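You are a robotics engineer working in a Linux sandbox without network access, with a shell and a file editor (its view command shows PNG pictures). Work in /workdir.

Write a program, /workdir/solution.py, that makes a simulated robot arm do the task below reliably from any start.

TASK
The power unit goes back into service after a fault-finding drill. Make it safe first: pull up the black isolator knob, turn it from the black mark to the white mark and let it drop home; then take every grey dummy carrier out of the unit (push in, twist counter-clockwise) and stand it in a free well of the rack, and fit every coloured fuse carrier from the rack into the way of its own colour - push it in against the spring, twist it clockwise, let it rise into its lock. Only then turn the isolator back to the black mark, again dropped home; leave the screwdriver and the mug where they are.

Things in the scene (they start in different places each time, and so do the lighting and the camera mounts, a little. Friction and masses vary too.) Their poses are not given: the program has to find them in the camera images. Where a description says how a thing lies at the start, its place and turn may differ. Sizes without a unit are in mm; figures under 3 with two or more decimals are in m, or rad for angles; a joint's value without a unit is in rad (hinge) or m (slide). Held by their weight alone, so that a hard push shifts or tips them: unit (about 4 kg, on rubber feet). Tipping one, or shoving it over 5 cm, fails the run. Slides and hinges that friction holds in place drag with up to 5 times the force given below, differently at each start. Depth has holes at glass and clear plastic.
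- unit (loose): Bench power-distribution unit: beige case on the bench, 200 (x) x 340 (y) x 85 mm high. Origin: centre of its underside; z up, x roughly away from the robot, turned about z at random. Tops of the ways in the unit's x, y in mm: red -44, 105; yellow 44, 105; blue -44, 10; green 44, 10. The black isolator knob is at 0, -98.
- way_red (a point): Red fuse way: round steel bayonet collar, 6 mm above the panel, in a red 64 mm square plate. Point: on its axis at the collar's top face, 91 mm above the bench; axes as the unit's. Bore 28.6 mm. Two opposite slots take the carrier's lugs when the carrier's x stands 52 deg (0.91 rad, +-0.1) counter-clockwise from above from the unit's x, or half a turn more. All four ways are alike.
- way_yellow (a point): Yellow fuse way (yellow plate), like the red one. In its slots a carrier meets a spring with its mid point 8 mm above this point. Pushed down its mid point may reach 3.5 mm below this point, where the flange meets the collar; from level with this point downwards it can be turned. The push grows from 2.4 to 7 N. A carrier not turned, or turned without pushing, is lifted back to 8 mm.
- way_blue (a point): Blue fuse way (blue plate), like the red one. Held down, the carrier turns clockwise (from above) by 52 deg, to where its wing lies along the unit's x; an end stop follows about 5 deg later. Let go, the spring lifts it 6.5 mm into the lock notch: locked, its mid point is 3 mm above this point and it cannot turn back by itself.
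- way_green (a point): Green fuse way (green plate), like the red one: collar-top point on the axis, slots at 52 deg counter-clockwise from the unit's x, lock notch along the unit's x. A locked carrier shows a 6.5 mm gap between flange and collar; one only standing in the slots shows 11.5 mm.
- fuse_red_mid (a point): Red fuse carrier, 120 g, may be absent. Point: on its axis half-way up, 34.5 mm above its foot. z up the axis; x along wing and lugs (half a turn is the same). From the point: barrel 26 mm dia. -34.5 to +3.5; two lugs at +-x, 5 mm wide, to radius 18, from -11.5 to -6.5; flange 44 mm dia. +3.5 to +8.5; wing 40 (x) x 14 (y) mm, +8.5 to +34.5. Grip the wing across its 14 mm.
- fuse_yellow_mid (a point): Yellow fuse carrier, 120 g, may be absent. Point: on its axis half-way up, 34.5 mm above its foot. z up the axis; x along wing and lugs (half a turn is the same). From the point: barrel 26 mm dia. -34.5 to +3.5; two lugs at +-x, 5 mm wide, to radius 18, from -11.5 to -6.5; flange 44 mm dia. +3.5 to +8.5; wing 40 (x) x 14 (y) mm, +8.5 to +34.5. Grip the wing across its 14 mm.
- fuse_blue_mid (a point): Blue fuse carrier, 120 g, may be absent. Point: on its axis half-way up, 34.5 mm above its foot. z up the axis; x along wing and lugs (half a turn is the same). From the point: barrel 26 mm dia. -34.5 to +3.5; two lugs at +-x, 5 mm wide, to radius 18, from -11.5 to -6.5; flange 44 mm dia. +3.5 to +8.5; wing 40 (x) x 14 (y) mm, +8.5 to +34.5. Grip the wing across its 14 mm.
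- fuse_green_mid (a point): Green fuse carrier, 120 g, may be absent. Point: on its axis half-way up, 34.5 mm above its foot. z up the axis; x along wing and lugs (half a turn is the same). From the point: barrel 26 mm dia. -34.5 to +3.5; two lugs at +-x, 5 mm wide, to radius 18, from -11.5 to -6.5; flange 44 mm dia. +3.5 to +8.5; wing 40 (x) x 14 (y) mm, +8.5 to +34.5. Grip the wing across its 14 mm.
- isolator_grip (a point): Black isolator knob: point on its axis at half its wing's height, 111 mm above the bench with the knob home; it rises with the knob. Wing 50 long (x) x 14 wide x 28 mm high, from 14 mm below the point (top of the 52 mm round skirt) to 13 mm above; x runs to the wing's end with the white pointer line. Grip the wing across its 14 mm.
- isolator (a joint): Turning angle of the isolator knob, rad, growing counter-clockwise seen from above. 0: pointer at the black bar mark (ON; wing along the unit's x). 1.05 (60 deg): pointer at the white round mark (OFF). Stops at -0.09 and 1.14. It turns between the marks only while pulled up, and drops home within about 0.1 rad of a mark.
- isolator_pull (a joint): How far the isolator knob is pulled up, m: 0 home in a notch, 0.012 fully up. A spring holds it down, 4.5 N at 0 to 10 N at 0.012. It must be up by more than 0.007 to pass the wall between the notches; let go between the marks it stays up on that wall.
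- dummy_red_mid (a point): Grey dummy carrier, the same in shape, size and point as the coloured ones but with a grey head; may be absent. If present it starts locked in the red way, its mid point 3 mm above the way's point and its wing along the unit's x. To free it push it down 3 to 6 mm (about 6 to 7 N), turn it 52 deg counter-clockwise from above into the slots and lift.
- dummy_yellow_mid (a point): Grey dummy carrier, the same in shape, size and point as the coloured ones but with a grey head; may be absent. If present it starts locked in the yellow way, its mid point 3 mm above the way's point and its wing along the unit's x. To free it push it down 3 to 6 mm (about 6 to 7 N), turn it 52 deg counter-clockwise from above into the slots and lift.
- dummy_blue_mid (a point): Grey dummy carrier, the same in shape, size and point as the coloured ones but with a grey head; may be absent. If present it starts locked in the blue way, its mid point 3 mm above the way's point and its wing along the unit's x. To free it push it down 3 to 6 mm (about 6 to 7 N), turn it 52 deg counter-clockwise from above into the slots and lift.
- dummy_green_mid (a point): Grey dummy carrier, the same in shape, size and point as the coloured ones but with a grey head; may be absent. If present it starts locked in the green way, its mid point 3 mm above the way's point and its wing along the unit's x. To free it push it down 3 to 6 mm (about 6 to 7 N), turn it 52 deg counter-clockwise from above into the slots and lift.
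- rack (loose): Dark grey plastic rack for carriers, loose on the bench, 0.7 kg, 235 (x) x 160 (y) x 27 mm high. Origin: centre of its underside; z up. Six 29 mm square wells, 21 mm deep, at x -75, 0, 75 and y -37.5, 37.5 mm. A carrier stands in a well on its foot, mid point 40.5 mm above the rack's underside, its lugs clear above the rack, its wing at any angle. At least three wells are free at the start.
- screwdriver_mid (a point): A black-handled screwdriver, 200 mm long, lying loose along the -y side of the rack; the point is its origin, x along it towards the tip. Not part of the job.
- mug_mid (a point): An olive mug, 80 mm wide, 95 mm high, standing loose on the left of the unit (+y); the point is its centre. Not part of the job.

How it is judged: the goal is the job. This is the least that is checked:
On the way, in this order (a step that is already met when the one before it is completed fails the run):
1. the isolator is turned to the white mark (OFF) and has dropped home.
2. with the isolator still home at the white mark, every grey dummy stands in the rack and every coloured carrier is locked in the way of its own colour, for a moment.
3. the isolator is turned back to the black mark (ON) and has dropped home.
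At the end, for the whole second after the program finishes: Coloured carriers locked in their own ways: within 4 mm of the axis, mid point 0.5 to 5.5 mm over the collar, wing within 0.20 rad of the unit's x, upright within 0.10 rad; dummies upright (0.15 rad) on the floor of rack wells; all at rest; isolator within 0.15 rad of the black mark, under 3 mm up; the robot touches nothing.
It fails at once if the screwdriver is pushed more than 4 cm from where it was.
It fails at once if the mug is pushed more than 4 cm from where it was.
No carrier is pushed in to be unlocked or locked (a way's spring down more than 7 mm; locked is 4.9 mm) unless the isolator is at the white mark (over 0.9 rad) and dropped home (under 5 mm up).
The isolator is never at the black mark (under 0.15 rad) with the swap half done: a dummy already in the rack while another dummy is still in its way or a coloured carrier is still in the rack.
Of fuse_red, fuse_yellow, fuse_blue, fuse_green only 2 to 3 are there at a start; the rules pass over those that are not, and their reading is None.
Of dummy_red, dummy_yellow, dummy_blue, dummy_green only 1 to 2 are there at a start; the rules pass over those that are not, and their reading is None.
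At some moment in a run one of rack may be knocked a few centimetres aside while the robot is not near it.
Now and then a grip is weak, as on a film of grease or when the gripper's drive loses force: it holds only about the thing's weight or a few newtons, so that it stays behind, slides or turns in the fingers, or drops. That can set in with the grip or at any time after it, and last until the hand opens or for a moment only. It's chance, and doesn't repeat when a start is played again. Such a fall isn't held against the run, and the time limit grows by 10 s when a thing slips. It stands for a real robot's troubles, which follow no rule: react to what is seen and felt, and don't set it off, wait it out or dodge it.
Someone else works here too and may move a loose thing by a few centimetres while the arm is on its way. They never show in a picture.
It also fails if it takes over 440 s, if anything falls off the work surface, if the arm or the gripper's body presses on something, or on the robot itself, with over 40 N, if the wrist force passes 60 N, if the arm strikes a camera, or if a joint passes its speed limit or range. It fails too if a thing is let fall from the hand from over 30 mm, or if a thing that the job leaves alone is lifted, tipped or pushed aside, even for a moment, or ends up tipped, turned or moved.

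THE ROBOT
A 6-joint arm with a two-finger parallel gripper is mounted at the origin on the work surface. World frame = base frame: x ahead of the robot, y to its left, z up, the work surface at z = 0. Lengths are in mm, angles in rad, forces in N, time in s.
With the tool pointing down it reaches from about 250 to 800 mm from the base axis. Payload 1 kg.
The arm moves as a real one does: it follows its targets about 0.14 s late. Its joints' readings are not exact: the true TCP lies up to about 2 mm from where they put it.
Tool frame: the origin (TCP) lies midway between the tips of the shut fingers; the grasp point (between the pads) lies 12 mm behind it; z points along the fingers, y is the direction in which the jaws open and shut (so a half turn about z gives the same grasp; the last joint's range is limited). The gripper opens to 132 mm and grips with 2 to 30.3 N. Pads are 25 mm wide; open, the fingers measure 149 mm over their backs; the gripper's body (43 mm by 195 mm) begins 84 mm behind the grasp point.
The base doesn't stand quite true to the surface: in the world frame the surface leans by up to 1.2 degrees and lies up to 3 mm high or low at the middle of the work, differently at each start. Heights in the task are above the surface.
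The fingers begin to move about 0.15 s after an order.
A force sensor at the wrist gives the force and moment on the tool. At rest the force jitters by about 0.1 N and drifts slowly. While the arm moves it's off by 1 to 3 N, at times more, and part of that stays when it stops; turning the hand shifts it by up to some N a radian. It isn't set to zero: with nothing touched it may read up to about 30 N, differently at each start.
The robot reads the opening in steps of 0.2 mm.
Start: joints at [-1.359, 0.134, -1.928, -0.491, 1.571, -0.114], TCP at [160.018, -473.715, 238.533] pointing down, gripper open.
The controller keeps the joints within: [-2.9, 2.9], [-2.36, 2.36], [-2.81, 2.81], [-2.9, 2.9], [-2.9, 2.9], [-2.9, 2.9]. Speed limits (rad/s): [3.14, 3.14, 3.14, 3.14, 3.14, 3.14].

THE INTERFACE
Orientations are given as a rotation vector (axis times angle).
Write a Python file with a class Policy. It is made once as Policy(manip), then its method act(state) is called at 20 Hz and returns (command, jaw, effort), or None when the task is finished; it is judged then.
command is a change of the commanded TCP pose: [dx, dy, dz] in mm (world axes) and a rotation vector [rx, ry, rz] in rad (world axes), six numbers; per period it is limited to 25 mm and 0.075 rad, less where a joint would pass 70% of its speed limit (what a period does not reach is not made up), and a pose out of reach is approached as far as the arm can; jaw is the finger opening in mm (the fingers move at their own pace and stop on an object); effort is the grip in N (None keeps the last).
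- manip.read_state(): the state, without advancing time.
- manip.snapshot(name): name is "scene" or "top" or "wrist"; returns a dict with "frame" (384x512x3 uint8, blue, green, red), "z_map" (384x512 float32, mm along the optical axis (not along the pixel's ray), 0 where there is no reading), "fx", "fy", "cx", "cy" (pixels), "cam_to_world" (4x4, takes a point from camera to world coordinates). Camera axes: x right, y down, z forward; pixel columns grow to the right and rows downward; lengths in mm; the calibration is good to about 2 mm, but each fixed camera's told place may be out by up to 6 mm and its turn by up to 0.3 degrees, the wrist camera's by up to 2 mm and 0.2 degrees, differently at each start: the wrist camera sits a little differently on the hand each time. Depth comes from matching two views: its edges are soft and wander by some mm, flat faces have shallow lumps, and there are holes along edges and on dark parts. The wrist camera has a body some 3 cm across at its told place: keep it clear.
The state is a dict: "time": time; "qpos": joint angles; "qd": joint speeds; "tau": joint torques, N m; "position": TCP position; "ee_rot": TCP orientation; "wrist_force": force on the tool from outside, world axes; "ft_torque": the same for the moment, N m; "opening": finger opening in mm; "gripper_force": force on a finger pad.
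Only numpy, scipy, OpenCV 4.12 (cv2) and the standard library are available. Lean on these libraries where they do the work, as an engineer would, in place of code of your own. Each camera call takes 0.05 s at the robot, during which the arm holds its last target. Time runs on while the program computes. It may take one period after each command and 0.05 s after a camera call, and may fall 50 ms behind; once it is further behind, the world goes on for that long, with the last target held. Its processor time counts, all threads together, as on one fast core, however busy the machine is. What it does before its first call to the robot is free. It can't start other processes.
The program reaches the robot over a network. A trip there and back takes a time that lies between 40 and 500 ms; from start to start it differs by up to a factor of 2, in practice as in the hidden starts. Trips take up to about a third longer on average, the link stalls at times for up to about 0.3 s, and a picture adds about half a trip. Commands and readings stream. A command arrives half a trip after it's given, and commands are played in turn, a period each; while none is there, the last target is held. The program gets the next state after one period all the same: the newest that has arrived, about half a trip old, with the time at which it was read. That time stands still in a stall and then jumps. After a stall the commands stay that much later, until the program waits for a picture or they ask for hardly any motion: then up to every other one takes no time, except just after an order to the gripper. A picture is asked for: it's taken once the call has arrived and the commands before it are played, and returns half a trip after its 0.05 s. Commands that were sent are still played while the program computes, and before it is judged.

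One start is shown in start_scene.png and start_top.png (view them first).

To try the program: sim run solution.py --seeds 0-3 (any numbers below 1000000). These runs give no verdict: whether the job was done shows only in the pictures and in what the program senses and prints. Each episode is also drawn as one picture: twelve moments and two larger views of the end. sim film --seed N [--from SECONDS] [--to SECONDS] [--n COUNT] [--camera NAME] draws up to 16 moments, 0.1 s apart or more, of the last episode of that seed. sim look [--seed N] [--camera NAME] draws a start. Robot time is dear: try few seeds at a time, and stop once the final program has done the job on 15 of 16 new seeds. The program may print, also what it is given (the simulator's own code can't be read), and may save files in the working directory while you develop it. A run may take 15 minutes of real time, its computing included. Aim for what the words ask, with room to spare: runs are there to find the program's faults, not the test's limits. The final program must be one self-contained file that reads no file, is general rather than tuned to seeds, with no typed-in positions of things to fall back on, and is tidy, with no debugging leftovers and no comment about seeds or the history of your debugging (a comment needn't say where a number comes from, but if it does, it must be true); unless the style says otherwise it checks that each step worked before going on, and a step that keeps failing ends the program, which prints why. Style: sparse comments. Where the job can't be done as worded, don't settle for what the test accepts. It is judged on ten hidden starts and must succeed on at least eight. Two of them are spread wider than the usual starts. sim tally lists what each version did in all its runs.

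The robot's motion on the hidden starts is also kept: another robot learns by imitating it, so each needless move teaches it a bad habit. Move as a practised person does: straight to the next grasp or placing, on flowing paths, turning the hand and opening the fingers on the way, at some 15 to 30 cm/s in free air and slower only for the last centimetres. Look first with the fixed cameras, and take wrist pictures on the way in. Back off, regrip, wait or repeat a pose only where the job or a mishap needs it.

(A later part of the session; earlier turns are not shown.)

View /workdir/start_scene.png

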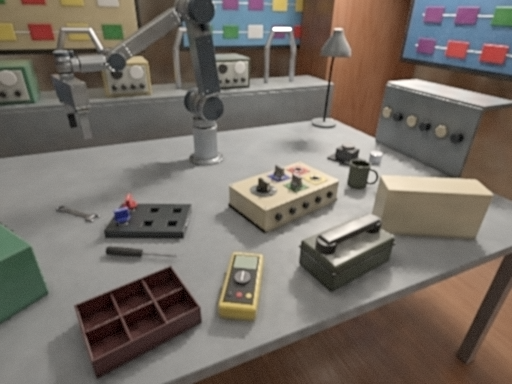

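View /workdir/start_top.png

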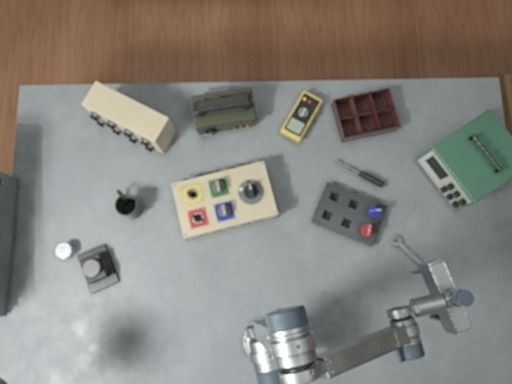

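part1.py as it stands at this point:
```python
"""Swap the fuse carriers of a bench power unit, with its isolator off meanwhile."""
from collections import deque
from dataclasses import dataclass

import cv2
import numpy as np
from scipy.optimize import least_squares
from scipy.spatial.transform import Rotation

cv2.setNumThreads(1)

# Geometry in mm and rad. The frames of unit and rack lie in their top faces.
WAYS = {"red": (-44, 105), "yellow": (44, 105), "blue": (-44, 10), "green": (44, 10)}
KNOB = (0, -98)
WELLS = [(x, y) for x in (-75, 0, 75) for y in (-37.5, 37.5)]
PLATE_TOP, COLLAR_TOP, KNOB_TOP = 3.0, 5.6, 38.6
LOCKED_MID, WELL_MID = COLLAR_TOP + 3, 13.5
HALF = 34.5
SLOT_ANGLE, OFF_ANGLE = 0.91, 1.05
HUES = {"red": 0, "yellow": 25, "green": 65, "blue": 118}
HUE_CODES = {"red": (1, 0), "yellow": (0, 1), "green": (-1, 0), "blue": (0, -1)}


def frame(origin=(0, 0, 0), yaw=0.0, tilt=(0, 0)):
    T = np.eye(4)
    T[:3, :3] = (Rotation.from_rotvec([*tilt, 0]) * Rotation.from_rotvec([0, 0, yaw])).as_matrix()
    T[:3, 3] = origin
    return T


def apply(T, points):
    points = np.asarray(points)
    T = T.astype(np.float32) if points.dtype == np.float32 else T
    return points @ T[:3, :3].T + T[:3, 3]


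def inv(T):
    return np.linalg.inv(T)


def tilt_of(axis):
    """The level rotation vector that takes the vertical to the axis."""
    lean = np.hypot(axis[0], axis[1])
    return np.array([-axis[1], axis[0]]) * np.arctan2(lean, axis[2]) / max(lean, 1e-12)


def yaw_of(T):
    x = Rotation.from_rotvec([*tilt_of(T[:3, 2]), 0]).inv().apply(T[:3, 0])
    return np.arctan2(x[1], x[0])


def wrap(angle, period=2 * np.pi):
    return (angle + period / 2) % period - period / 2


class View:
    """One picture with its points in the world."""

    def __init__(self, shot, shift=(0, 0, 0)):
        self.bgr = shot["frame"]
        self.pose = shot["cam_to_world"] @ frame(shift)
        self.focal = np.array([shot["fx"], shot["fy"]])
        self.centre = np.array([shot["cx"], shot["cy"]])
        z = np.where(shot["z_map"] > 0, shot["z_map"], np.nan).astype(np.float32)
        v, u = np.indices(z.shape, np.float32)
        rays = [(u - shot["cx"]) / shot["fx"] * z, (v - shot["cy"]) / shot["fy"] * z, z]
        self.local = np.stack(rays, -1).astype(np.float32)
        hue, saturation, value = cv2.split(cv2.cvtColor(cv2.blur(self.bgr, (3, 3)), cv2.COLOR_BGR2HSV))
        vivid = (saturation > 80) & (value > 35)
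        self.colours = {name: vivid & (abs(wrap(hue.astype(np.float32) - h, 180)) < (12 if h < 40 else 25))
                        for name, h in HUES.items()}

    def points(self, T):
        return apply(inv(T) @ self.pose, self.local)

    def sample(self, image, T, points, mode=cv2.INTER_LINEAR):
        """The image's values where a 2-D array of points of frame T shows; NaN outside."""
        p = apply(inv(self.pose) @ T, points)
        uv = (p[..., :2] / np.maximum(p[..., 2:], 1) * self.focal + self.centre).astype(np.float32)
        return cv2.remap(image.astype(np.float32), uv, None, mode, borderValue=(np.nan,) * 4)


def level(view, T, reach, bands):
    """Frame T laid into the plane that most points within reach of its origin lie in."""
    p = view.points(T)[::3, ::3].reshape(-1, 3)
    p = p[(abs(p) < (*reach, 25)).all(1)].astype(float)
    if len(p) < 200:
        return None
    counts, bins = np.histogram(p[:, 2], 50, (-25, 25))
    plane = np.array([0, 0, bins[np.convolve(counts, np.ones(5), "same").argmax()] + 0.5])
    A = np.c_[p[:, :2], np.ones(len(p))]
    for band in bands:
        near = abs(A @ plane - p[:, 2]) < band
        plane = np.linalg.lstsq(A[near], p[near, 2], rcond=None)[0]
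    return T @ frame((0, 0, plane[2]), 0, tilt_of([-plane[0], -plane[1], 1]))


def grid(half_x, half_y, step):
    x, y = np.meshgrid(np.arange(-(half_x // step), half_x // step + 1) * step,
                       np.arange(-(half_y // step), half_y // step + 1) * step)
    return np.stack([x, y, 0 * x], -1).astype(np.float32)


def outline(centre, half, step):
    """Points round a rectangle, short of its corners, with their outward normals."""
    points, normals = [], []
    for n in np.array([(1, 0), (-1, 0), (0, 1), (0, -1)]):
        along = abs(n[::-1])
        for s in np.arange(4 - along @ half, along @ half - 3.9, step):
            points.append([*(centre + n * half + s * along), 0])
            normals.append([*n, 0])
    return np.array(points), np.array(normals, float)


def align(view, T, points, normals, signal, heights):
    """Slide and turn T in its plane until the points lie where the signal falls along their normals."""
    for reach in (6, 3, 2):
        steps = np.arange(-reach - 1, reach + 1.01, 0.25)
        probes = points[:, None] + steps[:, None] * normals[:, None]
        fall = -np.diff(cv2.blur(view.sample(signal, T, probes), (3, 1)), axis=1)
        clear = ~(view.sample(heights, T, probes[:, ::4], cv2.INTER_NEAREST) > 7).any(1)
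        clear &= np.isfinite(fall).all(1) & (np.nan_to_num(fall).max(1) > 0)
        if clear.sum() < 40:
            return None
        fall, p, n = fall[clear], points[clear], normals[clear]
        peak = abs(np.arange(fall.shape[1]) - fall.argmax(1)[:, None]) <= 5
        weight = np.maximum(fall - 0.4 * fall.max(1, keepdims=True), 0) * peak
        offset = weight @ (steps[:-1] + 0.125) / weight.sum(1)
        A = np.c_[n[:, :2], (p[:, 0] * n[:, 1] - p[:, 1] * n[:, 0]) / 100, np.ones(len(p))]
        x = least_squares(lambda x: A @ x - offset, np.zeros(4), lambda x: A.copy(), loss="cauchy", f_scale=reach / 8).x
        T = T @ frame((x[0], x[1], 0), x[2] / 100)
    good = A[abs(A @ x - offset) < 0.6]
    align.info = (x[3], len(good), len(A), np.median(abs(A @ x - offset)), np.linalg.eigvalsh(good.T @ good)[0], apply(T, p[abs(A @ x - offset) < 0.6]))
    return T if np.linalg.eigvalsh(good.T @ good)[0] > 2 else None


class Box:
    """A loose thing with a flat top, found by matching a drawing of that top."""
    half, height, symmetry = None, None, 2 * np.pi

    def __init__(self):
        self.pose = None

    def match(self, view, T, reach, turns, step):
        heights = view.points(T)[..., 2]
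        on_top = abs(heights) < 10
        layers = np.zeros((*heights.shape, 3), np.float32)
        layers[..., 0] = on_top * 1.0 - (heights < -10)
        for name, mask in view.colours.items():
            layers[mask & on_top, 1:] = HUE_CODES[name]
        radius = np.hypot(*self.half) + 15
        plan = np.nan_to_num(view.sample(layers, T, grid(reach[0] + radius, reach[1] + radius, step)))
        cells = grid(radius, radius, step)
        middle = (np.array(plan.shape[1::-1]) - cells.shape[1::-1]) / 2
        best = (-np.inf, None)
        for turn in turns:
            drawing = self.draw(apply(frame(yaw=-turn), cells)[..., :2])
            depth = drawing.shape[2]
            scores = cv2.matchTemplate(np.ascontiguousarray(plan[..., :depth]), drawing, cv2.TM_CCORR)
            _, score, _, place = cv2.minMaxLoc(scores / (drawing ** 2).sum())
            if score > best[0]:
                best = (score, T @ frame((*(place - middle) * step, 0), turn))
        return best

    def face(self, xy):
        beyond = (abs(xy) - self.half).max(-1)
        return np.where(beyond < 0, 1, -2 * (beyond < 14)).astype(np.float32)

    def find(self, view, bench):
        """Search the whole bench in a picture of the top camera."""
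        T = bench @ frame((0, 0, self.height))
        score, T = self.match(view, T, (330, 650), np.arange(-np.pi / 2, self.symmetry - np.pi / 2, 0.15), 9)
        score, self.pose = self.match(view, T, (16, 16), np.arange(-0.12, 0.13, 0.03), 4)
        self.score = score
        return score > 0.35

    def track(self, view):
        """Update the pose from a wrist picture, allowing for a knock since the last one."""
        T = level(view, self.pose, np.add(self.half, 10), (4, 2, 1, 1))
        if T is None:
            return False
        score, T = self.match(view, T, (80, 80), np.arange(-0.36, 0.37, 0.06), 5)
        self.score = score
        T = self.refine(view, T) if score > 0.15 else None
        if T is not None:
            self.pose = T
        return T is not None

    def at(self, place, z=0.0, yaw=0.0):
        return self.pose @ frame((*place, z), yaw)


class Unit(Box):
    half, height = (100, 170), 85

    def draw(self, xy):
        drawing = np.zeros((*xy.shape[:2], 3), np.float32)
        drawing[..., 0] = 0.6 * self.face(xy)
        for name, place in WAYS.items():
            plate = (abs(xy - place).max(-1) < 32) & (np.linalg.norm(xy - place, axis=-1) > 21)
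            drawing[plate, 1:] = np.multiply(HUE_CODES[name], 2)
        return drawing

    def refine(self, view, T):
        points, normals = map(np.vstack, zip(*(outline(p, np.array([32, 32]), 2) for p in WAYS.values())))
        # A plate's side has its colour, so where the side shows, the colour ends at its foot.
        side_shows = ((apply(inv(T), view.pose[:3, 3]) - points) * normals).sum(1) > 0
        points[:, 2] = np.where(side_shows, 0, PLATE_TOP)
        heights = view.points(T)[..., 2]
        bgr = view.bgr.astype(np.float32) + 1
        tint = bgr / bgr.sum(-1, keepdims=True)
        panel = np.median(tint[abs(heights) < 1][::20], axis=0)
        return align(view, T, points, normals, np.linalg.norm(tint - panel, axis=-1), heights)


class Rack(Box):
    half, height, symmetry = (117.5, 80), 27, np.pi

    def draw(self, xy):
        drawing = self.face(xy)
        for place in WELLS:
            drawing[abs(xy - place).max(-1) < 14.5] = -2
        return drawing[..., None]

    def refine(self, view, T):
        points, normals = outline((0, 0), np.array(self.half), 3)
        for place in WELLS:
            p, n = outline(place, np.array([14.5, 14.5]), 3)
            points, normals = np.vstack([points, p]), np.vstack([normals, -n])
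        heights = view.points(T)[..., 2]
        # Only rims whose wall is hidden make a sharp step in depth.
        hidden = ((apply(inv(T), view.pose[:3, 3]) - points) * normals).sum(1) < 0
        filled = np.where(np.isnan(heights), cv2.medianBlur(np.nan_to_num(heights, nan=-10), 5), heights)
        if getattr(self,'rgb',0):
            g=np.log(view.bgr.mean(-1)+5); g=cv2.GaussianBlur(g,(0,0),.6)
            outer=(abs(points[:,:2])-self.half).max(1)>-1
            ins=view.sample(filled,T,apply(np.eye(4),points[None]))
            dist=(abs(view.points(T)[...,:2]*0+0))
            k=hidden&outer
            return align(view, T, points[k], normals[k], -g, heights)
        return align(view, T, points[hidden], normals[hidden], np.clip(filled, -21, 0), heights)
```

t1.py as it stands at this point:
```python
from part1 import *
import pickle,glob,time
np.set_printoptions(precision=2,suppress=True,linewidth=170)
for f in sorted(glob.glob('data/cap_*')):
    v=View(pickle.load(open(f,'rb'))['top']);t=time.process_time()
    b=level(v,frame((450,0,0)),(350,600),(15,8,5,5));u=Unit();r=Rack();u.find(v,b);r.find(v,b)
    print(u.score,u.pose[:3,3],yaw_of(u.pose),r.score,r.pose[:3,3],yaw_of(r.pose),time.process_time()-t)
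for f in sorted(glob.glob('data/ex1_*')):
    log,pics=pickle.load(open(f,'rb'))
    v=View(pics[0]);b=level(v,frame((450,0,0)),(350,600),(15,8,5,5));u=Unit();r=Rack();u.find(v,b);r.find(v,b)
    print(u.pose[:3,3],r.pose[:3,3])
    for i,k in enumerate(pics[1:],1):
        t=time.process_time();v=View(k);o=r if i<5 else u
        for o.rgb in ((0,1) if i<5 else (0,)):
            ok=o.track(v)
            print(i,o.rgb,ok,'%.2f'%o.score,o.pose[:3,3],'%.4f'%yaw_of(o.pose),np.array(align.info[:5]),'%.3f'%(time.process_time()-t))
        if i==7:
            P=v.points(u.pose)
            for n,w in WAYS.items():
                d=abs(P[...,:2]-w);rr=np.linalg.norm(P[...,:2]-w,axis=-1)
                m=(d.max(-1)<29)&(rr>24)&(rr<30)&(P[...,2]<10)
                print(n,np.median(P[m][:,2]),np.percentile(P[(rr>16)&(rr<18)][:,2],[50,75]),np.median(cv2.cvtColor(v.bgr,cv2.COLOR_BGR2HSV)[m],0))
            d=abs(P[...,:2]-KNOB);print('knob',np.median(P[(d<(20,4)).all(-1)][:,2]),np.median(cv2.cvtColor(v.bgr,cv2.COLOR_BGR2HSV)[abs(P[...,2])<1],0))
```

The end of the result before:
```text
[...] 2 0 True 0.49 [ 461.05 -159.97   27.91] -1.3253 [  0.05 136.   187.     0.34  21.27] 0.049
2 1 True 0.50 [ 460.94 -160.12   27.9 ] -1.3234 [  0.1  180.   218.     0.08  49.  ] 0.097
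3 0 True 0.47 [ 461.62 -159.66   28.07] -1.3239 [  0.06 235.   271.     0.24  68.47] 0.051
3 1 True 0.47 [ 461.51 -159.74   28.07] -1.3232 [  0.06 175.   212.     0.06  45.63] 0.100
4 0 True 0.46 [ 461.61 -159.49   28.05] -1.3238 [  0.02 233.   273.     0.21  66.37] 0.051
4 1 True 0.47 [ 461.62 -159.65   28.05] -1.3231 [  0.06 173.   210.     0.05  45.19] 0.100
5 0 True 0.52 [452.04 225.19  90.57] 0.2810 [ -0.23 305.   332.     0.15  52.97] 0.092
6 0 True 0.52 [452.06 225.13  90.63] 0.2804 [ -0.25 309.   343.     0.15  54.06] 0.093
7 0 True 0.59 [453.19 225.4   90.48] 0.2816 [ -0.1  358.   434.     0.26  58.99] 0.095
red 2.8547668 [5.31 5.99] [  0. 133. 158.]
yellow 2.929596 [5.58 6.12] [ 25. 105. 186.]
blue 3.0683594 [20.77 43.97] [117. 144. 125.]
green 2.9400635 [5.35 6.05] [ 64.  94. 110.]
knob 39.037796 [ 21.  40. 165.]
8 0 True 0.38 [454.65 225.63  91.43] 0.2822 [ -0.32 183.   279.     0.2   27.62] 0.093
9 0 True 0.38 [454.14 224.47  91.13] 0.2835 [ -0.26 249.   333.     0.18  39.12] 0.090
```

```bash
cd /workdir; python3 - <<'E'
s=open('part1.py').read()
s=s.replace("3.0, 5.6, 38.6","3.0, 6.0, 39.0")
s=s.replace('''HUES = {"red": 0, "yellow": 25, "green": 65, "blue": 118}
''','''WING_WIDTH, WING_FOOT, SKIRT_TOP = 14.0, 8.5, 12.0
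# Hue, its tolerance and the least saturation.
HUES = {"red": (0, 10, 70), "yellow": (26, 10, 72), "green": (64, 22, 48), "blue": (118, 16, 70)}
''')
s=s.replace('''        vivid = (saturation > 80) & (value > 35)
        self.colours = {name: vivid & (abs(wrap(hue.astype(np.float32) - h, 180)) < (12 if h < 40 else 25))
                        for name, h in HUES.items()}
''','''        self.colours = {name: (abs(wrap(np.arange(256) - h, 180)) < tolerance)[hue] & (saturation > least) & (value > 35)
                        for name, (h, tolerance, least) in HUES.items()}
''')
s=s.replace("    align.info = (x[3], len(good), len(A), np.median(abs(A @ x - offset)), np.linalg.eigvalsh(good.T @ good)[0], apply(T, p[abs(A @ x - offset) < 0.6]))\n","")
s=s.replace("def align(view, T, points, normals, signal, heights):","def align(view, T, points, normals, signal, heights, reaches=(6, 3, 2)):").replace("for reach in (6, 3, 2):","for reach in reaches:")
s=s[:s.index("        if getattr(self,'rgb',0):")]
s+='''        T = align(view, T, points[hidden], normals[hidden], np.clip(filled, -21, 0), heights)
        if T is None:
            return None
        outer = hidden & ((abs(points[:, :2]) - self.half).max(1) > -1)
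        dark = -np.log(cv2.cvtColor(view.bgr, cv2.COLOR_BGR2GRAY).astype(np.float32) + 5)
        fine = align(view, T, points[outer], normals[outer], dark, heights, (2, 2))
        return fine if fine is not None and np.linalg.norm(fine[:3, 3] - T[:3, 3]) < 0.8 else T


def carrier_distance(p):
    """Signed distance from a carrier's surface, of points in its frame."""
    def solid(*beyond):
        beyond = np.stack(beyond)
        return np.linalg.norm(np.maximum(beyond, 0), axis=0) + np.minimum(beyond.max(0), 0)

    x, y, z = p[..., 0], p[..., 1], p[..., 2]
    r = np.hypot(x, y)
    return np.minimum.reduce([solid(abs(x) - 20, abs(y) - 7, abs(z - 20) - 14.5), solid(r - 22, abs(z - 6) - 2.5),
                              solid(r - 13, abs(z + 14) - 20.5), solid(abs(x) - 18, abs(y) - 2.5, abs(z + 9) - 2.5)])


def nudge(x):
    T = np.eye(4)
    T[:3, :3], T[:3, 3] = cv2.Rodrigues(x[3:] / 25)[0], x[:3]
    return T


def fit_carrier(points, T, stiffness=0.1, scales=(2, 0.5), count=700):
    """A carrier's pose fitted to points from a guess, and the share of the points that lie on it."""
    p = apply(inv(T), points[np.linspace(0, len(points) - 1, min(count, len(points))).astype(int)].astype(float))

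    def misfit(x):
        step = nudge(x)
        return np.r_[carrier_distance((p - step[:3, 3]) @ step[:3, :3]), stiffness * x]

    x = np.zeros(6)
    for scale in scales:
        x = least_squares(misfit, x, loss="soft_l1" if scale > 1 else "cauchy", f_scale=scale, max_nfev=12, ftol=1e-3).x
    return T @ nudge(x), np.mean(abs(misfit(x)[:-6]) < 1.3)


def wing_of(points):
    """Centre of the top face and direction of an upright wing, from points on it."""
    top = points[points[:, 2] > np.percentile(points[:, 2], 95) - 3]
    spread = np.linalg.eigh(np.cov(top[:, :2].T))[1]
    return np.r_[top[:, :2].mean(0), np.median(top[:, 2])], wrap(np.arctan2(spread[1, 1], spread[0, 1]), np.pi)


def colour_of(view, mask):
    shares = {name: m[mask].mean() for name, m in view.colours.items()}
    name = max(shares, key=shares.get)
    return name if shares[name] > 0.3 else "grey"


def finger_offset(p, opening):
    """Where the camera puts the TCP, from points of the open fingers in the tool frame."""
    p = p[(abs(p - (0, 0, -42)) < (20, opening / 2 + 14, 32)).all(-1)]
    x, y, z = p.T
    pad = (z > -45) & (abs(x) < 8) & (y > 0)
    dy = np.median(y[pad]) - opening / 2
    gap = abs(y - dy) - opening / 2
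    front = (gap > 4) & (gap < 7.5) & (x > 8)
    ledge = (gap > 0.8) & (gap < 2.0) & (abs(x) < 9) & (abs(z + 53) < 5)
    return np.array([np.median(x[front]), dy, np.median(z[ledge])])
'''
open('part1.py','w').write(s)
E
cat > t2.py <<'E'
from part1 import *
import pickle,glob,time
np.set_printoptions(precision=2,suppress=True,linewidth=170)
X=None
for f in sorted(glob.glob('data/ex1_*')):
    log,pics=pickle.load(open(f,'rb'))
    st=pics[2]['st'];T=np.eye(4);T[:3,:3]=Rotation.from_rotvec(st['ee_rot']).as_matrix();T[:3,3]=st['position'];X=inv(T)@pics[2]['cam_to_world']
    v=View(pics[0]);b=level(v,frame((450,0,0)),(350,600),(15,8,5,5));u=Unit();r=Rack();u.find(v,b);r.find(v,b)
    for i,k in enumerate(pics[1:],1):
        v=View(k);o=r if i<5 else u
        print(i,'fingers',finger_offset(apply(X,v.local),k['st']['opening']))
        o.track(v);P=v.points(o.pose)
        for w in (WELLS if i<5 else WAYS.values()):
            t=time.process_time()
            m=(np.linalg.norm(P[...,:2]-w,axis=-1)<26)&(P[...,2]>10)&(P[...,2]<55)
            if m.sum()<300:continue
            c,y=wing_of(P[m]);T,sh=fit_carrier(P[m],frame(c-(0,0,HALF),y))
            print('    ',w,colour_of(v,m),m.sum(),c-(*w,HALF),'%.3f'%y,T[:3,3]-(*w,0),'%.3f'%yaw_of(T),np.degrees(tilt_of(T[:3,2])),'%.2f %.3f'%(sh,time.process_time()-t))
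for f in sorted(glob.glob('data/cap_*')):
    print(finger_offset(apply(X,View(pickle.load(open(f,'rb'))['wrist']).local),131.76))
E
OMP_NUM_THREADS=1 OPENBLAS_NUM_THREADS=1 python3 t2.py
```

```text
1 fingers [ 13.17  -1.17 -52.92]
     (0, -37.5) blue 2543 [-0.56 -0.43 13.42] -1.255 [-1.33  0.34 13.44] -1.252 [ 0.04 -0.19] 0.85 0.015
     (75, -37.5) red 2601 [-0.72 -0.62 13.45] 0.418 [-0.07 -0.18 13.5 ] 0.407 [-0.13 -0.03] 0.85 0.014
     (75, 37.5) yellow 2253 [-0.58 -1.73 13.49] -0.921 [-0.9   0.49 13.6 ] -0.920 [0.32 0.21] 0.85 0.017
2 fingers [ 13.21  -1.16 -52.96]
     (0, -37.5) blue 2540 [-0.27 -0.82 13.43] -1.276 [-1.31  0.97 13.48] -1.275 [0.47 0.35] 0.85 0.015
     (75, -37.5) red 2597 [-1.29 -0.72 13.56] 0.386 [-0.38 -0.16 13.56] 0.386 [-0.    0.13] 0.89 0.015
     (75, 37.5) yellow 2231 [-0.57 -1.85 13.55] -0.912 [-0.53  0.28 13.59] -0.920 [-0.02  0.3 ] 0.88 0.015
3 fingers [ 13.15  -1.16 -52.94]
     (0, -37.5) blue 3745 [ 0.24 -0.2  13.42] -1.266 [-1.13  0.43 13.48] -1.243 [-0.72 -0.05] 0.89 0.014
     (75, -37.5) red 4200 [-0.19 -0.12 13.63] 0.398 [-0.02  0.28 13.59] 0.412 [0.14 0.31] 0.89 0.013
     (75, 37.5) yellow 3716 [-0.41 -1.34 13.57] -0.916 [-0.69  0.47 13.56] -0.918 [-0.33  0.27] 0.89 0.015
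4 fingers [ 13.17  -1.19 -52.91]
     (0, -37.5) blue 4006 [ 0.17 -0.08 13.49] -1.284 [-1.11  1.08 13.55] -1.278 [ 0.36 -0.28] 0.91 0.014
     (75, -37.5) red 4442 [-0.37  0.02 13.56] 0.397 [-0.42  0.12 13.58] 0.406 [0.02 0.02] 0.87 0.013
     (75, 37.5) yellow 3990 [-0.37 -1.12 13.53] -0.917 [-0.97  0.8  13.5 ] -0.924 [-0.2   0.66] 0.90 0.014
5 fingers [ 13.21  -1.19 -52.96]
     (44, 105) grey 1756 [-2.99 -6.39 -8.6 ] -0.063 [ -1.7  -37.3    2.54] -0.037 [-71.48   3.96] 0.47 0.022
6 fingers [ 13.15  -1.25 -52.93]
     (44, 105) grey 2073 [-3.66 -6.56 -3.16] -0.050 [ -1.84 -13.    10.01] -0.047 [1.71 0.68] 0.48 0.025
7 fingers [ 13.23  -1.12 -53.07]
     (44, 105) grey 4697 [ 0.74 -0.76  8.85] -0.010 [0.59 0.84 8.97] -0.021 [0.45 0.23] 0.92 0.013
8 fingers [ 13.2   -1.21 -52.88]
     (44, 105) grey 3704 [0.68 1.27 8.96] -0.029 [-0.29  0.08  9.07] -0.024 [-0.33 -0.57] 0.92 0.014
9 fingers [ 13.05  -1.45 -53.08]
     (44, 105) grey 3716 [ 1.84 -0.14  8.97] -0.009 [-0.06  0.75  8.98] -0.041 [-0.11  0.02] 0.90 0.014
1 fingers [ 12.86   0.62 -53.41]
     (75, -37.5) blue 2261 [-0.63  1.75 13.46] -1.205 [ 1.24 -0.65 13.54] -1.204 [-0.17 -0.34] 0.87 0.015
     (75, 37.5) yellow 2782 [-0.53 -0.06 13.54] 0.251 [ 0.35 -0.57 13.51] 0.236 [ 0.08 -0.27] 0.85 0.014
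2 fingers [ 12.9    0.5  -53.41]
     (75, -37.5) blue 2234 [-0.33  1.19 13.52] -1.220 [ 0.89 -0.72 13.67] -1.238 [-0.46  0.32] 0.86 0.015
     (75, 37.5) yellow 2755 [-0.75 -0.07 13.58] 0.234 [ 0.15 -0.35 13.54] 0.239 [0.75 0.12] 0.86 0.015
3 fingers [ 12.9    0.64 -53.37]
     (75, -37.5) blue 1054 [  0.07 -11.9   13.45] -0.853 [ 1.12 -1.71 13.53] -1.134 [ 0.5  -0.34] 0.85 0.020
     (75, 37.5) yellow 3984 [-0.85 -0.15 13.52] 0.240 [ 0.41 -1.01 13.55] 0.249 [-0.35  0.21] 0.91 0.014
4 fingers [ 12.9    0.52 -53.44]
     (75, -37.5) blue 1556 [  1.72 -10.73  13.52] -0.777 [ 1.16  0.19 13.83] -1.215 [ 1.06 -0.96] 0.89 0.021
     (75, 37.5) yellow 4274 [-1.44 -0.25 13.49] 0.230 [ 0.51 -0.73 13.53] 0.252 [ 0.12 -0.45] 0.92 0.014
5 fingers [ 12.91   0.68 -53.35]
     (-44, 10) grey 2934 [ 1.66 -0.87  8.87] -0.015 [-0.22  0.68  9.04] -0.034 [0.79 0.33] 0.93 0.013
6 fingers [ 12.92   0.59 -53.5 ]
     (-44, 10) grey 2920 [ 2.2  -0.59  8.88] -0.010 [0.05 0.28 8.84] -0.011 [-0.29  0.19] 0.91 0.014
7 fingers [ 12.91   0.6  -53.39]
     (-44, 10) grey 3491 [1.82 0.64 9.08] -0.008 [-0.08  0.37  9.17] -0.023 [0.63 0.56] 0.93 0.014
8 fingers [ 12.91   0.6  -53.43]
     (-44, 10) grey 1233 [16.88  5.13 -7.41] -0.540 [ 15.96   8.47 -12.22] -0.738 [ -3.6  -21.45] 0.44 0.020
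9 fingers [ 12.85   0.62 -53.45]
     (-44, 10) grey 3327 [11.96  3.28  8.68] -0.315 [-0.39  0.2   9.07] -0.042 [-0.69  0.39] 0.95 0.019
[ 13.08  -1.21 -52.57]
[ 12.57   0.28 -52.59]
[ 14.11   0.23 -53.4 ]
[ 12.87   0.77 -53.13]
```

```bash
cd /workdir; cat > part2.py <<'E'


class Trouble(Exception):
    """A step that did not work and may be tried again."""


class GiveUp(Exception):
    pass


def tool_pose(state):
    T = frame(state["position"])
    T[:3, :3] = Rotation.from_rotvec(state["ee_rot"]).as_matrix()
    return T


class Arm:
    """Streams smoothed straight moves. Poses are those of the hand: the tool frame with z turned upward."""
    WINDOW = np.hanning(9)[1:-1] / np.hanning(9).sum()

    def __init__(self, state):
        self.state = state
        start = tool_pose(state) @ FLIP
        # The arm starts sagging a little below its first target.
        sagging = np.linalg.norm(start[:3, 3] - START_TCP) < 3
        self.goal = np.r_[START_TCP, yaw_of(start), 0, 0] if sagging else np.r_[start[:3, 3], yaw_of(start), tilt_of(start[:3, 2])]
        self.sent = self.goal.copy()
        self.recent = deque([self.goal] * len(self.WINDOW), len(self.WINDOW))
        self.jaw, self.effort = state["opening"], GRIP
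        self.guard = None

    @staticmethod
    def matrix(pose):
        return frame(pose[:3], pose[3], pose[4:])

    @property
    def target(self):
        return self.matrix(self.goal)

    @property
    def measured(self):
        return tool_pose(self.state) @ FLIP

    @property
    def force(self):
        return self.state["wrist_force"]

    def tick(self, count=1):
        for _ in range(count):
            self.recent.append(self.goal)
            pose = self.WINDOW @ np.array(self.recent)
            turn = Rotation.from_matrix(self.matrix(pose)[:3, :3] @ self.matrix(self.sent)[:3, :3].T)
            command = np.r_[pose[:3] - self.sent[:3], turn.as_rotvec()]
            self.sent = pose
            yield command, self.jaw, self.effort
            if self.guard:
                self.guard()

    def flush(self):
        yield from self.tick(len(self.WINDOW) - 1)

    def until(self, condition, seconds):
        for _ in range(int(seconds / PERIOD)):
            if condition():
                return True
            yield from self.tick()
        return condition()

    def halt(self):
        self.guard = None
        self.goal = self.sent
        self.recent.extend([self.sent] * len(self.WINDOW))

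    def coordinates(self, T):
        bearing = np.arctan2(T[1, 3], T[0, 3])
        return np.r_[T[:3, 3], bearing + wrap(yaw_of(T) - bearing), tilt_of(T[:3, 2])]

    def follow(self, poses, speed, spin=1.2):
        start = np.array([self.goal, *poses])
        legs = np.diff(start, axis=0)
        times = np.maximum(np.linalg.norm(legs[:, :3], axis=1) / speed, np.linalg.norm(legs[:, 3:], axis=1) / spin)
        times = np.r_[0, np.cumsum(times + 1e-6)]
        for t in np.linspace(0, times[-1], int(np.ceil(times[-1] / PERIOD)) + 1)[1:]:
            self.goal = np.array([np.interp(t, times, column) for column in start.T])
            yield from self.tick()

    def move(self, T, speed, spin=1.2):
        yield from self.follow([self.coordinates(T)], speed, spin)

    def travel(self, T, start_clear, end_clear):
        """Arc over to T, leaving and arriving upright below the two heights of the hand."""
        first, last = self.goal.copy(), self.coordinates(T)
        span = np.linalg.norm(last[:2] - first[:2])
        if span < 12:
            yield from self.follow([last], AIR / 2)
            return
        leave, arrive = first.copy(), last.copy()
        leave[2], arrive[2] = max(first[2], start_clear), max(last[2] + 15, end_clear)
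        share = min(80 / span, 0.4)
        crest = leave + (arrive - leave) * (share if leave[2] < arrive[2] else 1 - share)
        crest[2] = max(leave[2], arrive[2])
        yield from self.follow([leave, crest, arrive], AIR)
        yield from self.follow([last], AIR / 2)


@dataclass(eq=False)
class Seat:
    """A way or a well, and what is known of the carrier in it (pose in the frame of its box)."""
    box: Box
    place: tuple
    colour: str = None
    kind: str = None
    pose: np.ndarray = None
    seen: bool = False

    @property
    def rest(self):
        return frame((*self.place, LOCKED_MID if self.colour else WELL_MID))

    @property
    def home(self):
        off = inv(self.rest) @ self.pose
        upright = np.linalg.norm(off[:2, 3]) < 4 and off[2, 2] > np.cos(0.09)
        return upright and abs(off[2, 3]) < 1.6 and (not self.colour or abs(wrap(yaw_of(off), np.pi)) < 0.15)


def up(T, height):
    return T @ frame((0, 0, height))


class Job:
    def __init__(self, manip, state):
        self.manip, self.arm = manip, Arm(state)
        self.unit, self.rack = Unit(), Rack()
        self.ways = {colour: Seat(self.unit, place, colour) for colour, place in WAYS.items()}
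        self.wells = [Seat(self.rack, place) for place in WELLS]
        self.seats = [*self.ways.values(), *self.wells]
        self.knob_angle, self.knob_lift, self.knob_seen = 0.0, 0.0, False
        self.held, self.grip = None, None
        self.mount, self.shift, self.offsets = None, np.zeros(3), []
        self.box = None

    def log(self, *a):
        pass

    # Seeing

    def first_look(self):
        view = View(self.manip.snapshot("top"))
        self.mount = inv(tool_pose(self.arm.state)) @ self.manip.snapshot("wrist")["cam_to_world"]
        self.bench = level(view, frame((450, 0, 0)), (350, 600), (15, 8, 5, 5))
        if not (self.unit.find(view, self.bench) and self.rack.find(view, self.bench)):
            raise GiveUp("the unit or the rack is not in the top picture")
        points = {box: view.points(box.pose) for box in (self.unit, self.rack)}
        for seat in self.seats:
            p = points[seat.box]
            mask = (np.linalg.norm(p[..., :2] - seat.place, axis=-1) < 26) & (p[..., 2] > 18) & (p[..., 2] < 60)
            if mask.sum() > 15:
                seat.kind = "grey" if seat.colour else colour_of(view, mask)
                wing = p[mask & (p[..., 2] > np.percentile(p[mask][:, 2], 95) - 12)] * (1, 1, 0)
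                seat.pose = seat.rest @ frame(yaw=0 if seat.colour else wing_of(wing)[1])
        self.log("first", [(s.kind, None if s.pose is None else round(yaw_of(s.pose), 2)) for s in self.seats])

    def wrist_view(self):
        shot = self.manip.snapshot("wrist")
        view = View(shot)
        self.arm.state = self.manip.read_state()
        view.tool = view.pose @ inv(self.mount)
        p = apply(self.mount, view.local)
        if not self.held and abs(self.arm.state["opening"] - OPEN) < 1:
            self.offsets.append(finger_offset(p, self.arm.state["opening"]) - FINGER_MARKS)
            self.shift = -np.nanmedian(self.offsets, axis=0)
            self.log("offset", self.offsets[-1])
        view.pose = view.tool @ frame(self.shift) @ self.mount
        p = p + self.shift
        view.hand = (p[..., 2] < 4) | bool(self.held) & (p[..., 2] < 56) & (np.hypot(p[..., 0], p[..., 1]) < 34)
        view.hand = cv2.dilate(view.hand.astype(np.uint8), np.ones((7, 7))) > 0
        return view

    def visible(self, view, box, place, low, high):
        """The share of an upright thing's room that shows past the hand."""
        room = np.concatenate([grid(16, 16, 4) + np.float32((*place, z)) for z in (low, high)])
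        return np.mean(view.sample(view.hand, box.pose, room, cv2.INTER_NEAREST) == 0)

    def survey(self, view, box):
        p = view.points(box.pose)
        raised = (p[..., 2] > 9) & (p[..., 2] < 75) & ~view.hand
        p = p[raised]
        for seat in (s for s in self.seats if s.box is box):
            mid = seat.rest[2, 3]
            if self.visible(view, box, seat.place, mid + WING_FOOT, mid + HALF) < 0.8:
                continue
            near = np.linalg.norm(p[:, :2] - seat.place, axis=1) < 27
            if near.sum() < 300:
                seat.kind, seat.pose, seat.seen = None, None, True
                continue
            top, yaw = wing_of(p[near])
            pose, share = fit_carrier(p[near], frame(top - (0, 0, HALF), yaw))
            mask = raised.copy()
            mask[raised] = near
            if share > 0.7:
                seat.kind, seat.pose, seat.seen = colour_of(view, mask), pose, True
            self.log("seat", seat.colour or seat.place, seat.kind, pose[:3, 3] - seat.rest[:3, 3], round(yaw_of(pose), 3), np.degrees(tilt_of(pose[:3, 2])), round(share, 2))
        if box is self.unit and self.visible(view, box, KNOB, SKIRT_TOP, KNOB_TOP) > 0.8:
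            near = np.linalg.norm(p[:, :2] - KNOB, axis=1) < 30
            if near.sum() > 300:
                top, yaw = wing_of(p[near])
                self.knob_angle, self.knob_lift = 0.5 + wrap(yaw - 0.5, np.pi), top[2] - KNOB_TOP
                self.knob_seen = True
                self.log("knob", top - (*KNOB, KNOB_TOP), self.knob_angle)

    def measure_grip(self, view):
        """The held carrier's pose in the hand."""
        p = view.points(view.tool @ FLIP).reshape(-1, 3)
        p = p[(abs(p - (0, 0, -5)) < (45, 26, 45)).all(1)]
        p = p[(abs(p[:, 1]) < 5) | (p[:, 0] > 16) | (p[:, 2] < -4)]
        p = p[carrier_distance(apply(inv(self.grip), p)) < 20]
        if len(p) < 500:
            raise Trouble("the carrier is not in the hand")
        grip, share = fit_carrier(p, self.grip, count=1500)
        self.log("grip", grip[:3, 3], round(yaw_of(grip), 3), np.degrees(tilt_of(grip[:3, 2])), round(share, 2), len(p))
        # The pads fix all but the sliding and pitching between them.
        self.grip = frame((grip[0, 3], 0, grip[2, 3]), 0, (0, tilt_of(grip[:3, 2])[1]))

    def clearance(self, box):
        """The height at which the hand and its load pass over everything on a box."""
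        return box.pose[2, 3] + WELL_MID + HALF + 18 + (HALF + GRASP if self.held else 0) if box else 0

    def look(self, box, aim, tolerance=15):
        """Go to the hand pose aim() over a box and take a picture there; follow if the box has moved."""
        arm = self.arm
        for _ in range(4):
            target = aim()
            yield from arm.travel(target, self.clearance(self.box), self.clearance(box))
            self.box = box
            yield from arm.flush()
            view = self.wrist_view()
            if self.held:
                self.measure_grip(view)
            if not box.track(view):
                raise Trouble("the wrist picture does not show what it should")
            self.log("track", type(box).__name__, box.pose[:3, 3], round(yaw_of(box.pose), 4), tilt_of(box.pose[:3, 2]) * 1000, round(box.score, 2))
            self.survey(view, box)
            if np.linalg.norm(aim()[:2, 3] - target[:2, 3]) < tolerance:
                return
        raise Trouble("the target keeps moving")

    # Handling

    def load_guard(self, limit, what):
        zero = self.arm.force

        def guard():
            if np.linalg.norm(self.arm.force - zero) > limit:
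                raise Trouble(f"met resistance {what}")
            self.grip_guard()
        return guard

    def grip_guard(self):
        if self.held and not -3 < self.arm.state["opening"] - WING_WIDTH < 4:
            raise Trouble("the grip gave way")

    def reach(self, T):
        yield from self.arm.flush()
        yield from self.arm.until(lambda: np.linalg.norm(self.arm.measured[:3, 3] - T[:3, 3]) < 1, 2)

    def grasp(self, T, kind):
        arm = self.arm
        arm.guard = self.load_guard(12, "reaching for the wing")
        yield from arm.move(up(T, 30), 130)
        yield from arm.move(up(T, 8), 90)
        yield from arm.move(T, 45)
        yield from arm.tick(3)
        arm.jaw, arm.guard = 0, None
        yield from arm.until(lambda: arm.state["opening"] < WING_WIDTH + 1 and arm.state["gripper_force"] > GRIP / 2, 2)
        self.log("grasp", arm.state["opening"], arm.state["gripper_force"], apply(inv(T), arm.measured[:3, 3]))
        if abs(arm.state["opening"] - WING_WIDTH) > 1.5:
            raise Trouble("the fingers did not close on the wing")
        self.held, self.grip = kind, frame((0, 0, -GRASP))

    def release(self, rise=0):
        arm = self.arm
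        arm.jaw, arm.guard, self.held = OPEN, None, None
        T = up(arm.target, rise)
        yield from arm.move(T, 25)
        yield from arm.tick(5)
        yield from arm.move(up(T, 28), 130)

    def hand_at(self, seat, height, yaw):
        """The hand pose that puts a held carrier's mid point at a height in a seat."""
        grip = self.grip if self.held else frame((0, 0, -GRASP))
        return seat.box.at(seat.place, height, yaw) @ inv(grip)

    def wing_yaw(self, seat):
        """Of the two ways round to grip a wing, the one that needs the least turning."""
        yaw = yaw_of(seat.pose)
        if seat.colour:
            return 0.45 + wrap(yaw - 0.45, np.pi)
        base, place = yaw_of(self.rack.pose), self.rack.at(seat.place)[:2, 3]
        bearing = np.arctan2(place[1], place[0])
        options = bearing + wrap(base + yaw + np.array([0, np.pi]) - bearing)
        cost = abs(options - self.arm.goal[3]) + abs(options - yaw_of(self.unit.pose) - SLOT_ANGLE) + 0.2 * abs(options - bearing)
        return options[np.argmin(cost + 10 * (abs(options - bearing) > 2.6))] - base

    def pick(self, seat):
        kind = seat.kind
        seat.seen = False
        yaw = self.wing_yaw(seat)
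        yield from self.look(seat.box, lambda: self.hand_at(seat, seat.rest[2, 3] + HOVER, yaw))
        if not seat.seen or seat.kind != kind:
            raise Trouble("the carrier is not where it was thought to be")
        lean = tilt_of(seat.pose[:3, 2])
        pose = frame(seat.pose[:3, 3], self.wing_yaw(seat), lean if np.linalg.norm(lean) > 0.035 else (0, 0))
        yield from self.grasp(up(seat.box.pose @ pose, GRASP), kind)
        seat.seen = False
        return pose

    def twist(self, way, start, end):
        """Push the held carrier down against the spring and turn it."""
        arm = self.arm
        arm.guard = self.load_guard(30, "turning the carrier")
        yield from arm.move(self.hand_at(way, PUSHED_MID, start), 25)
        yield from arm.tick(6)
        yield from arm.move(self.hand_at(way, PUSHED_MID, end), 25, 1.0)
        yield from arm.tick(5)

    def withdraw(self, seat, yaw):
        arm = self.arm
        arm.guard = self.load_guard(15, "lifting the carrier")
        rim = COLLAR_TOP if seat.colour else 0
        seat.kind = seat.pose = None
        yield from arm.move(self.hand_at(seat, rim + 20, yaw), 45)
        yield from arm.move(self.hand_at(seat, rim + HALF + 5, yaw), 110)
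        arm.guard = self.grip_guard

    def insert(self, seat, yaw, depth):
        """Lower the held carrier into an empty seat until its mid point is at the given height."""
        arm = self.arm
        entry = HALF + (COLLAR_TOP if seat.colour else 0)
        yield from self.look(seat.box, lambda: self.hand_at(seat, entry + 35, yaw), 8)
        if seat.kind:
            raise Trouble("the seat is taken")
        arm.guard = self.load_guard(14, "lowering the carrier")
        yield from arm.move(self.hand_at(seat, entry + 12, yaw), 70)
        yield from arm.move(self.hand_at(seat, depth, yaw), 30)

    def settle(self, seat, yaw):
        seat.kind, seat.pose, seat.seen = self.held, seat.rest @ frame(yaw=yaw), False

    # Steps

    def remove_dummy(self, way):
        pose = yield from self.pick(way)
        yield from self.twist(way, yaw_of(pose), SLOT_ANGLE)
        yield from self.withdraw(way, SLOT_ANGLE)

    def stand_dummy(self):
        following = self.next_fuse()
        near = self.rack.at(following.place)[:3, 3] if following else self.arm.goal[:3]
        well = min((w for w in self.wells if not w.kind),
                   key=lambda w: sum(np.linalg.norm(self.rack.at(w.place)[:3, 3] - p) for p in (near, self.arm.goal[:3])))
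        yaw = self.wing_yaw(following) if following else self.arm.goal[3] - yaw_of(self.rack.pose)
        yield from self.insert(well, yaw, WELL_MID + 0.2)
        yield from self.reach(self.arm.target)
        self.settle(well, yaw)
        yield from self.release()

    def take_fuse(self, well):
        pose = yield from self.pick(well)
        self.grip = inv(self.arm.target) @ self.rack.at(well.place, pose[2, 3], yaw_of(pose))
        yield from self.withdraw(well, yaw_of(pose))
        self.grip = frame((0, 0, -GRASP))

    def fit_fuse(self):
        way = self.ways[self.held]
        yield from self.insert(way, SLOT_ANGLE, COLLAR_TOP + 3)
        yield from self.lock(way, SLOT_ANGLE)

    def relock(self, way):
        pose = yield from self.pick(way)
        yield from self.lock(way, yaw_of(pose))

    def lock(self, way, yaw):
        yield from self.twist(way, yaw, 0)
        self.settle(way, 0)
        yield from self.release(LOCKED_MID - PUSHED_MID - 1)

    def turn_knob(self, angle):
        arm = self.arm
        self.knob_seen = False
        yield from self.look(self.unit, lambda: self.unit.at(KNOB, KNOB_TOP + 50, self.knob_angle))
        if not self.knob_seen:
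            raise Trouble("the knob does not show")
        low = SKIRT_TOP + 2
        yield from self.grasp(self.unit.at(KNOB, low + self.knob_lift, self.knob_angle), "knob")
        arm.guard = self.load_guard(30, "at the knob")
        yield from arm.move(self.unit.at(KNOB, low + PULL, self.knob_angle), 35)
        yield from self.reach(arm.target)
        yield from arm.move(self.unit.at(KNOB, low + PULL, angle), 35, 1.0)
        yield from arm.tick(5)
        self.knob_angle, self.knob_lift, self.knob_seen = angle, 0.0, False
        yield from self.release()

    def next_fuse(self):
        ready = [w for w in self.wells if w.kind in self.ways and not self.ways[w.kind].kind]
        return min(ready, key=lambda w: np.linalg.norm(self.rack.at(w.place)[:3, 3] - self.unit.pose[:3, 3]), default=None)

    def next_step(self):
        if self.held:
            return self.stand_dummy() if self.held == "grey" else self.fit_fuse()
        for way in self.ways.values():
            if way.kind == way.colour and not way.home:
                return self.relock(way)
        dummies = [w for w in self.ways.values() if w.kind == "grey"]
        fuse = self.next_fuse()
        if dummies and (self.box is self.unit or not fuse):
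            waiting = [w.kind for w in self.wells]
            return self.remove_dummy(min(dummies, key=lambda w: (w.colour not in waiting, w.place[1])))
        return self.take_fuse(fuse) if fuse else None

    def run(self):
        self.first_look()
        self.arm.jaw = OPEN
        try:
            yield from self.turn_knob(OFF_ANGLE)
            while step := self.next_step():
                self.log("STEP", step.__name__)
                yield from step
            yield from self.turn_knob(0)
            yield from self.look(self.unit, lambda: self.unit.at((0, 0), 120, 0))
        except Trouble as e:
            print(e)


class Policy:
    def __init__(self, manip):
        self.manip, self.job, self.steps = manip, None, None

    def act(self, state):
        if self.job is None:
            self.job = Job(self.manip, state)
            self.steps = self.job.run()
        self.job.arm.state = state
        return next(self.steps, None)
E
python3 - <<'E'
s=open('/workdir/part1.py').read()
s=s.replace('''HUE_CODES = {"red": (1, 0), "yellow": (0, 1), "green": (-1, 0), "blue": (0, -1)}
''','''HUE_CODES = {"red": (1, 0), "yellow": (0, 1), "green": (-1, 0), "blue": (0, -1)}

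PERIOD = 0.05
START_TCP = np.array([160.018, -473.715, 238.533])
FLIP = np.diag([1.0, -1.0, -1.0, 1.0])
# In the tool frame: the fingers' front faces, the middle between them, the pads' upper ends.
FINGER_MARKS = np.array([13.0, 0.0, -53.0])
OPEN, GRIP, AIR = 36.0, 30.0, 280.0
GRASP = WING_FOOT + 1.5
PUSHED_MID = COLLAR_TOP - 2.2
PULL, HOVER = 11.0, 72.0
''')
open('/workdir/solution.py','w').write(s+open('/workdir/part2.py').read())
E
cat > dbgtail.py <<'E'

import pickle, time as _t
np.set_printoptions(precision=2, suppress=True, linewidth=200)
_P = Policy
class _M:
    def __init__(s, m): s.m = m; s.pics = []
    def read_state(s): return s.m.read_state()
    def snapshot(s, n):
        k = s.m.snapshot(n); s.pics.append((n, s.m.read_state(), k)); return k
class Policy(_P):
    def __init__(s, m):
        super().__init__(_M(m)); s.rec = []; s.lines = []
        def log(job, *a):
            s.lines.append('%.2f ' % job.arm.state['time'] + ' '.join(str(x) for x in a))
        Job.log = log
    def act(s, st):
        try: r = super().act(st)
        except Exception:
            import traceback; traceback.print_exc(); print(traceback.format_exc()); r = None
        s.rec.append((st, s.job.arm.sent.copy(), s.job.arm.jaw))
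        if r is None:
            name = '/workdir/data/run_%d' % abs(s.rec[0][0]['wrist_force'][0] * 1000)
            pickle.dump((s.rec, s.manip.pics, s.lines), open(name + '.pkl', 'wb'))
            open(name + '.txt', 'w').write('\n'.join(s.lines) + '\n')
            print(name); print('\n'.join(l for l in s.lines if 'TROUBLE' in l or 'NOTE' in l))
        return r
E
cat solution.py dbgtail.py > dbg.py; time sim run dbg.py --seeds 1; cat data/run_*.txt
```

```text
seed 1: ran (72.31 s, 1.9 s of it while the program computed)
  peaks (forces smoothed over 0.04 s; joint_speed as a share of its limit): {'wrist_N': 13.95, 'joint_speed': 0.48}; upsets: ['rack knocked at 40.8 s']
  printed:
    /workdir/data/run_1463
seed 1 drawn, picture: /workdir/pics/film_8_1.png
1 run
0.00 first [(None, None), ('grey', np.float64(0.0)), (None, None), (None, None), (None, None), (None, None), ('blue', np.float64(-1.32)), (None, None), ('red', np.float64(0.37)), ('yellow', np.float64(-0.94))]
4.62 offset [ 0.26 -1.25 -0.19]
4.62 track Unit [466.2  212.47  84.86] -0.0403 [-4.59 22.2 ] 0.56
4.62 knob [ 1.73  0.4  -0.22] -0.0017356520385245489
6.42 grasp 13.908 30.000828802585602 [0.03 0.41 0.38]
10.96 STEP remove_dummy
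12.97 offset [ 0.24 -1.27 -0.11]
12.97 track Unit [466.79 210.98  85.97] -0.0447 [-7.17 20.35] 0.44
12.97 seat yellow grey [-0.11  0.03 -0.01] 0.003 [0.45 0.21] 0.9
14.67 grasp 13.908 15.180480480194092 [-0.37  0.69  0.37]
17.18 STEP stand_dummy
20.36 grip [ 1.09 -0.64 -9.95] 0.017 [0.48 0.04] 0.9 3258
20.36 track Rack [ 521.37 -179.02   26.12] 1.5455 [-1.95 24.13] 0.37
20.36 seat (0, -37.5) blue [-1.   -0.32  0.07] -1.283 [-0.3   0.11] 0.9
20.36 seat (75, -37.5) red [0.31 0.05 0.09] 0.381 [0.   0.02] 0.89
20.36 seat (75, 37.5) yellow [-0.77  0.44  0.02] -0.917 [-0.17  0.05] 0.88
21.41 grip [ 0.85 -0.14 -9.9 ] -0.019 [0.42 0.3 ] 0.9 3230
21.41 track Rack [ 521.38 -178.98   26.15] 1.5454 [-2.09 24.72] 0.37
21.41 seat (0, -37.5) blue [-1.48  0.2   0.08] -1.281 [-0.24  0.54] 0.91
21.41 seat (75, -37.5) red [0.18 0.06 0.04] 0.399 [0.06 0.47] 0.87
21.41 seat (75, 37.5) yellow [-0.92  0.51  0.05] -0.892 [-0.22  0.18] 0.89
24.20 STEP take_fuse
25.74 offset [ 0.26 -1.23 -0.06]
25.74 track Rack [ 521.79 -178.94   26.26] 1.5454 [-3.16 23.48] 0.37
25.74 seat (0, -37.5) blue [-1.93  0.62  0.03] -1.269 [-0.07  0.19] 0.91
25.74 seat (75, -37.5) red [-0.77  0.13  0.08] 0.394 [-0.04  0.14] 0.88
25.74 seat (75, 37.5) yellow [-1.35  0.44  0.14] -0.902 [ 0.3  -0.16] 0.87
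27.50 grasp 13.908 29.9285826086998 [0.32 0.1  0.38]
27.85 STEP fit_fuse
30.68 grip [ 0.53  1.05 -9.91] -0.081 [0.05 0.25] 0.89 3206
30.68 track Unit [467.07 211.53  86.13] -0.0419 [-7.48 21.39] 0.4
35.09 STEP take_fuse
37.66 offset [ 0.25 -1.31 -0.16]
37.66 track Rack [ 519.65 -180.58   26.84] 1.5638 [-3.14 22.35] 0.33
37.66 seat (0, -37.5) blue [-1.64  0.35  0.01] -1.301 [0.02 0.16] 0.9
37.66 seat (0, 37.5) grey [-0.18  0.2  -0.06] -0.915 [-0.02 -0.04] 0.88
37.66 seat (75, -37.5) red [-0.57 -0.58  0.08] 0.413 [-0.15  0.03] 0.88
39.38 grasp 13.908 29.911722242832184 [0.11 0.06 0.45]
39.70 STEP fit_fuse
42.77 grip [ -0.2   -0.29 -10.02] -0.003 [0.28 0.2 ] 0.88 3176
42.77 track Unit [467.29 212.06  86.03] -0.0417 [-9.54 20.97] 0.44
42.77 seat yellow yellow [-0.86 -0.17  0.15] 0.039 [-0.11  0.19] 0.91
47.20 STEP take_fuse
50.17 offset [ 0.27 -1.27 -0.1 ]
50.17 track Rack [ 505.1  -196.88   27.1 ] 1.5749 [-2.32 23.31] 0.4
50.17 seat (0, -37.5) blue [-1.7   1.38  0.09] -1.282 [-0.21 -0.11] 0.89
50.17 seat (0, 37.5) grey [0.02 0.06 0.02] -0.934 [ 0.09 -0.  ] 0.9
51.39 offset [ 0.21 -1.35 -0.12]
51.39 track Rack [ 505.1  -196.64   26.98] 1.5725 [-1.89 23.67] 0.42
51.39 seat (0, -37.5) blue [-1.55  1.03  0.1 ] -1.266 [-0.1  -0.38] 0.88
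53.10 grasp 13.908 29.956074357032776 [ 0.08 -0.04  0.38]
53.46 STEP fit_fuse
56.50 grip [  0.26  -0.42 -10.11] 0.01 [ 0.64 -0.08] 0.9 3183
56.50 track Unit [466.19 212.23  85.18] -0.0422 [-6.81 21.85] 0.5
56.50 seat red red [-1.45  0.2  -0.08] 0.04 [-0.37  0.03] 0.9
56.50 knob [ 0.46  2.77 -0.21] 1.0577969509840273
62.90 offset [ 0.23 -1.26 -0.1 ]
62.90 track Unit [464.71 212.44  84.91] -0.0434 [-4.43 21.42] 0.42
62.90 seat blue blue [-1.69  0.2  -0.04] 0.059 [-0.38  0.08] 0.9
62.90 knob [ 1.14  1.79 -0.08] 1.0430018480855612
64.62 grasp 13.908 15.261932909488678 [-0.06 -0.18  0.39]
70.65 offset [ 0.26 -1.29 -0.1 ]
70.65 track Unit [464.15 211.33  85.23] -0.0477 [-5.62 20.88] 0.67
70.65 seat red red [-1.23  0.26  0.07] 0.044 [0.42 0.1 ] 0.91
70.65 seat yellow yellow [-0.8   0.25  0.03] 0.043 [-0.11 -0.39] 0.89
70.65 knob [ 1.97  1.32 -0.17] 0.0023995898269801863

real	1m15.168s
user	0m0.028s
sys	0m0.005s
```

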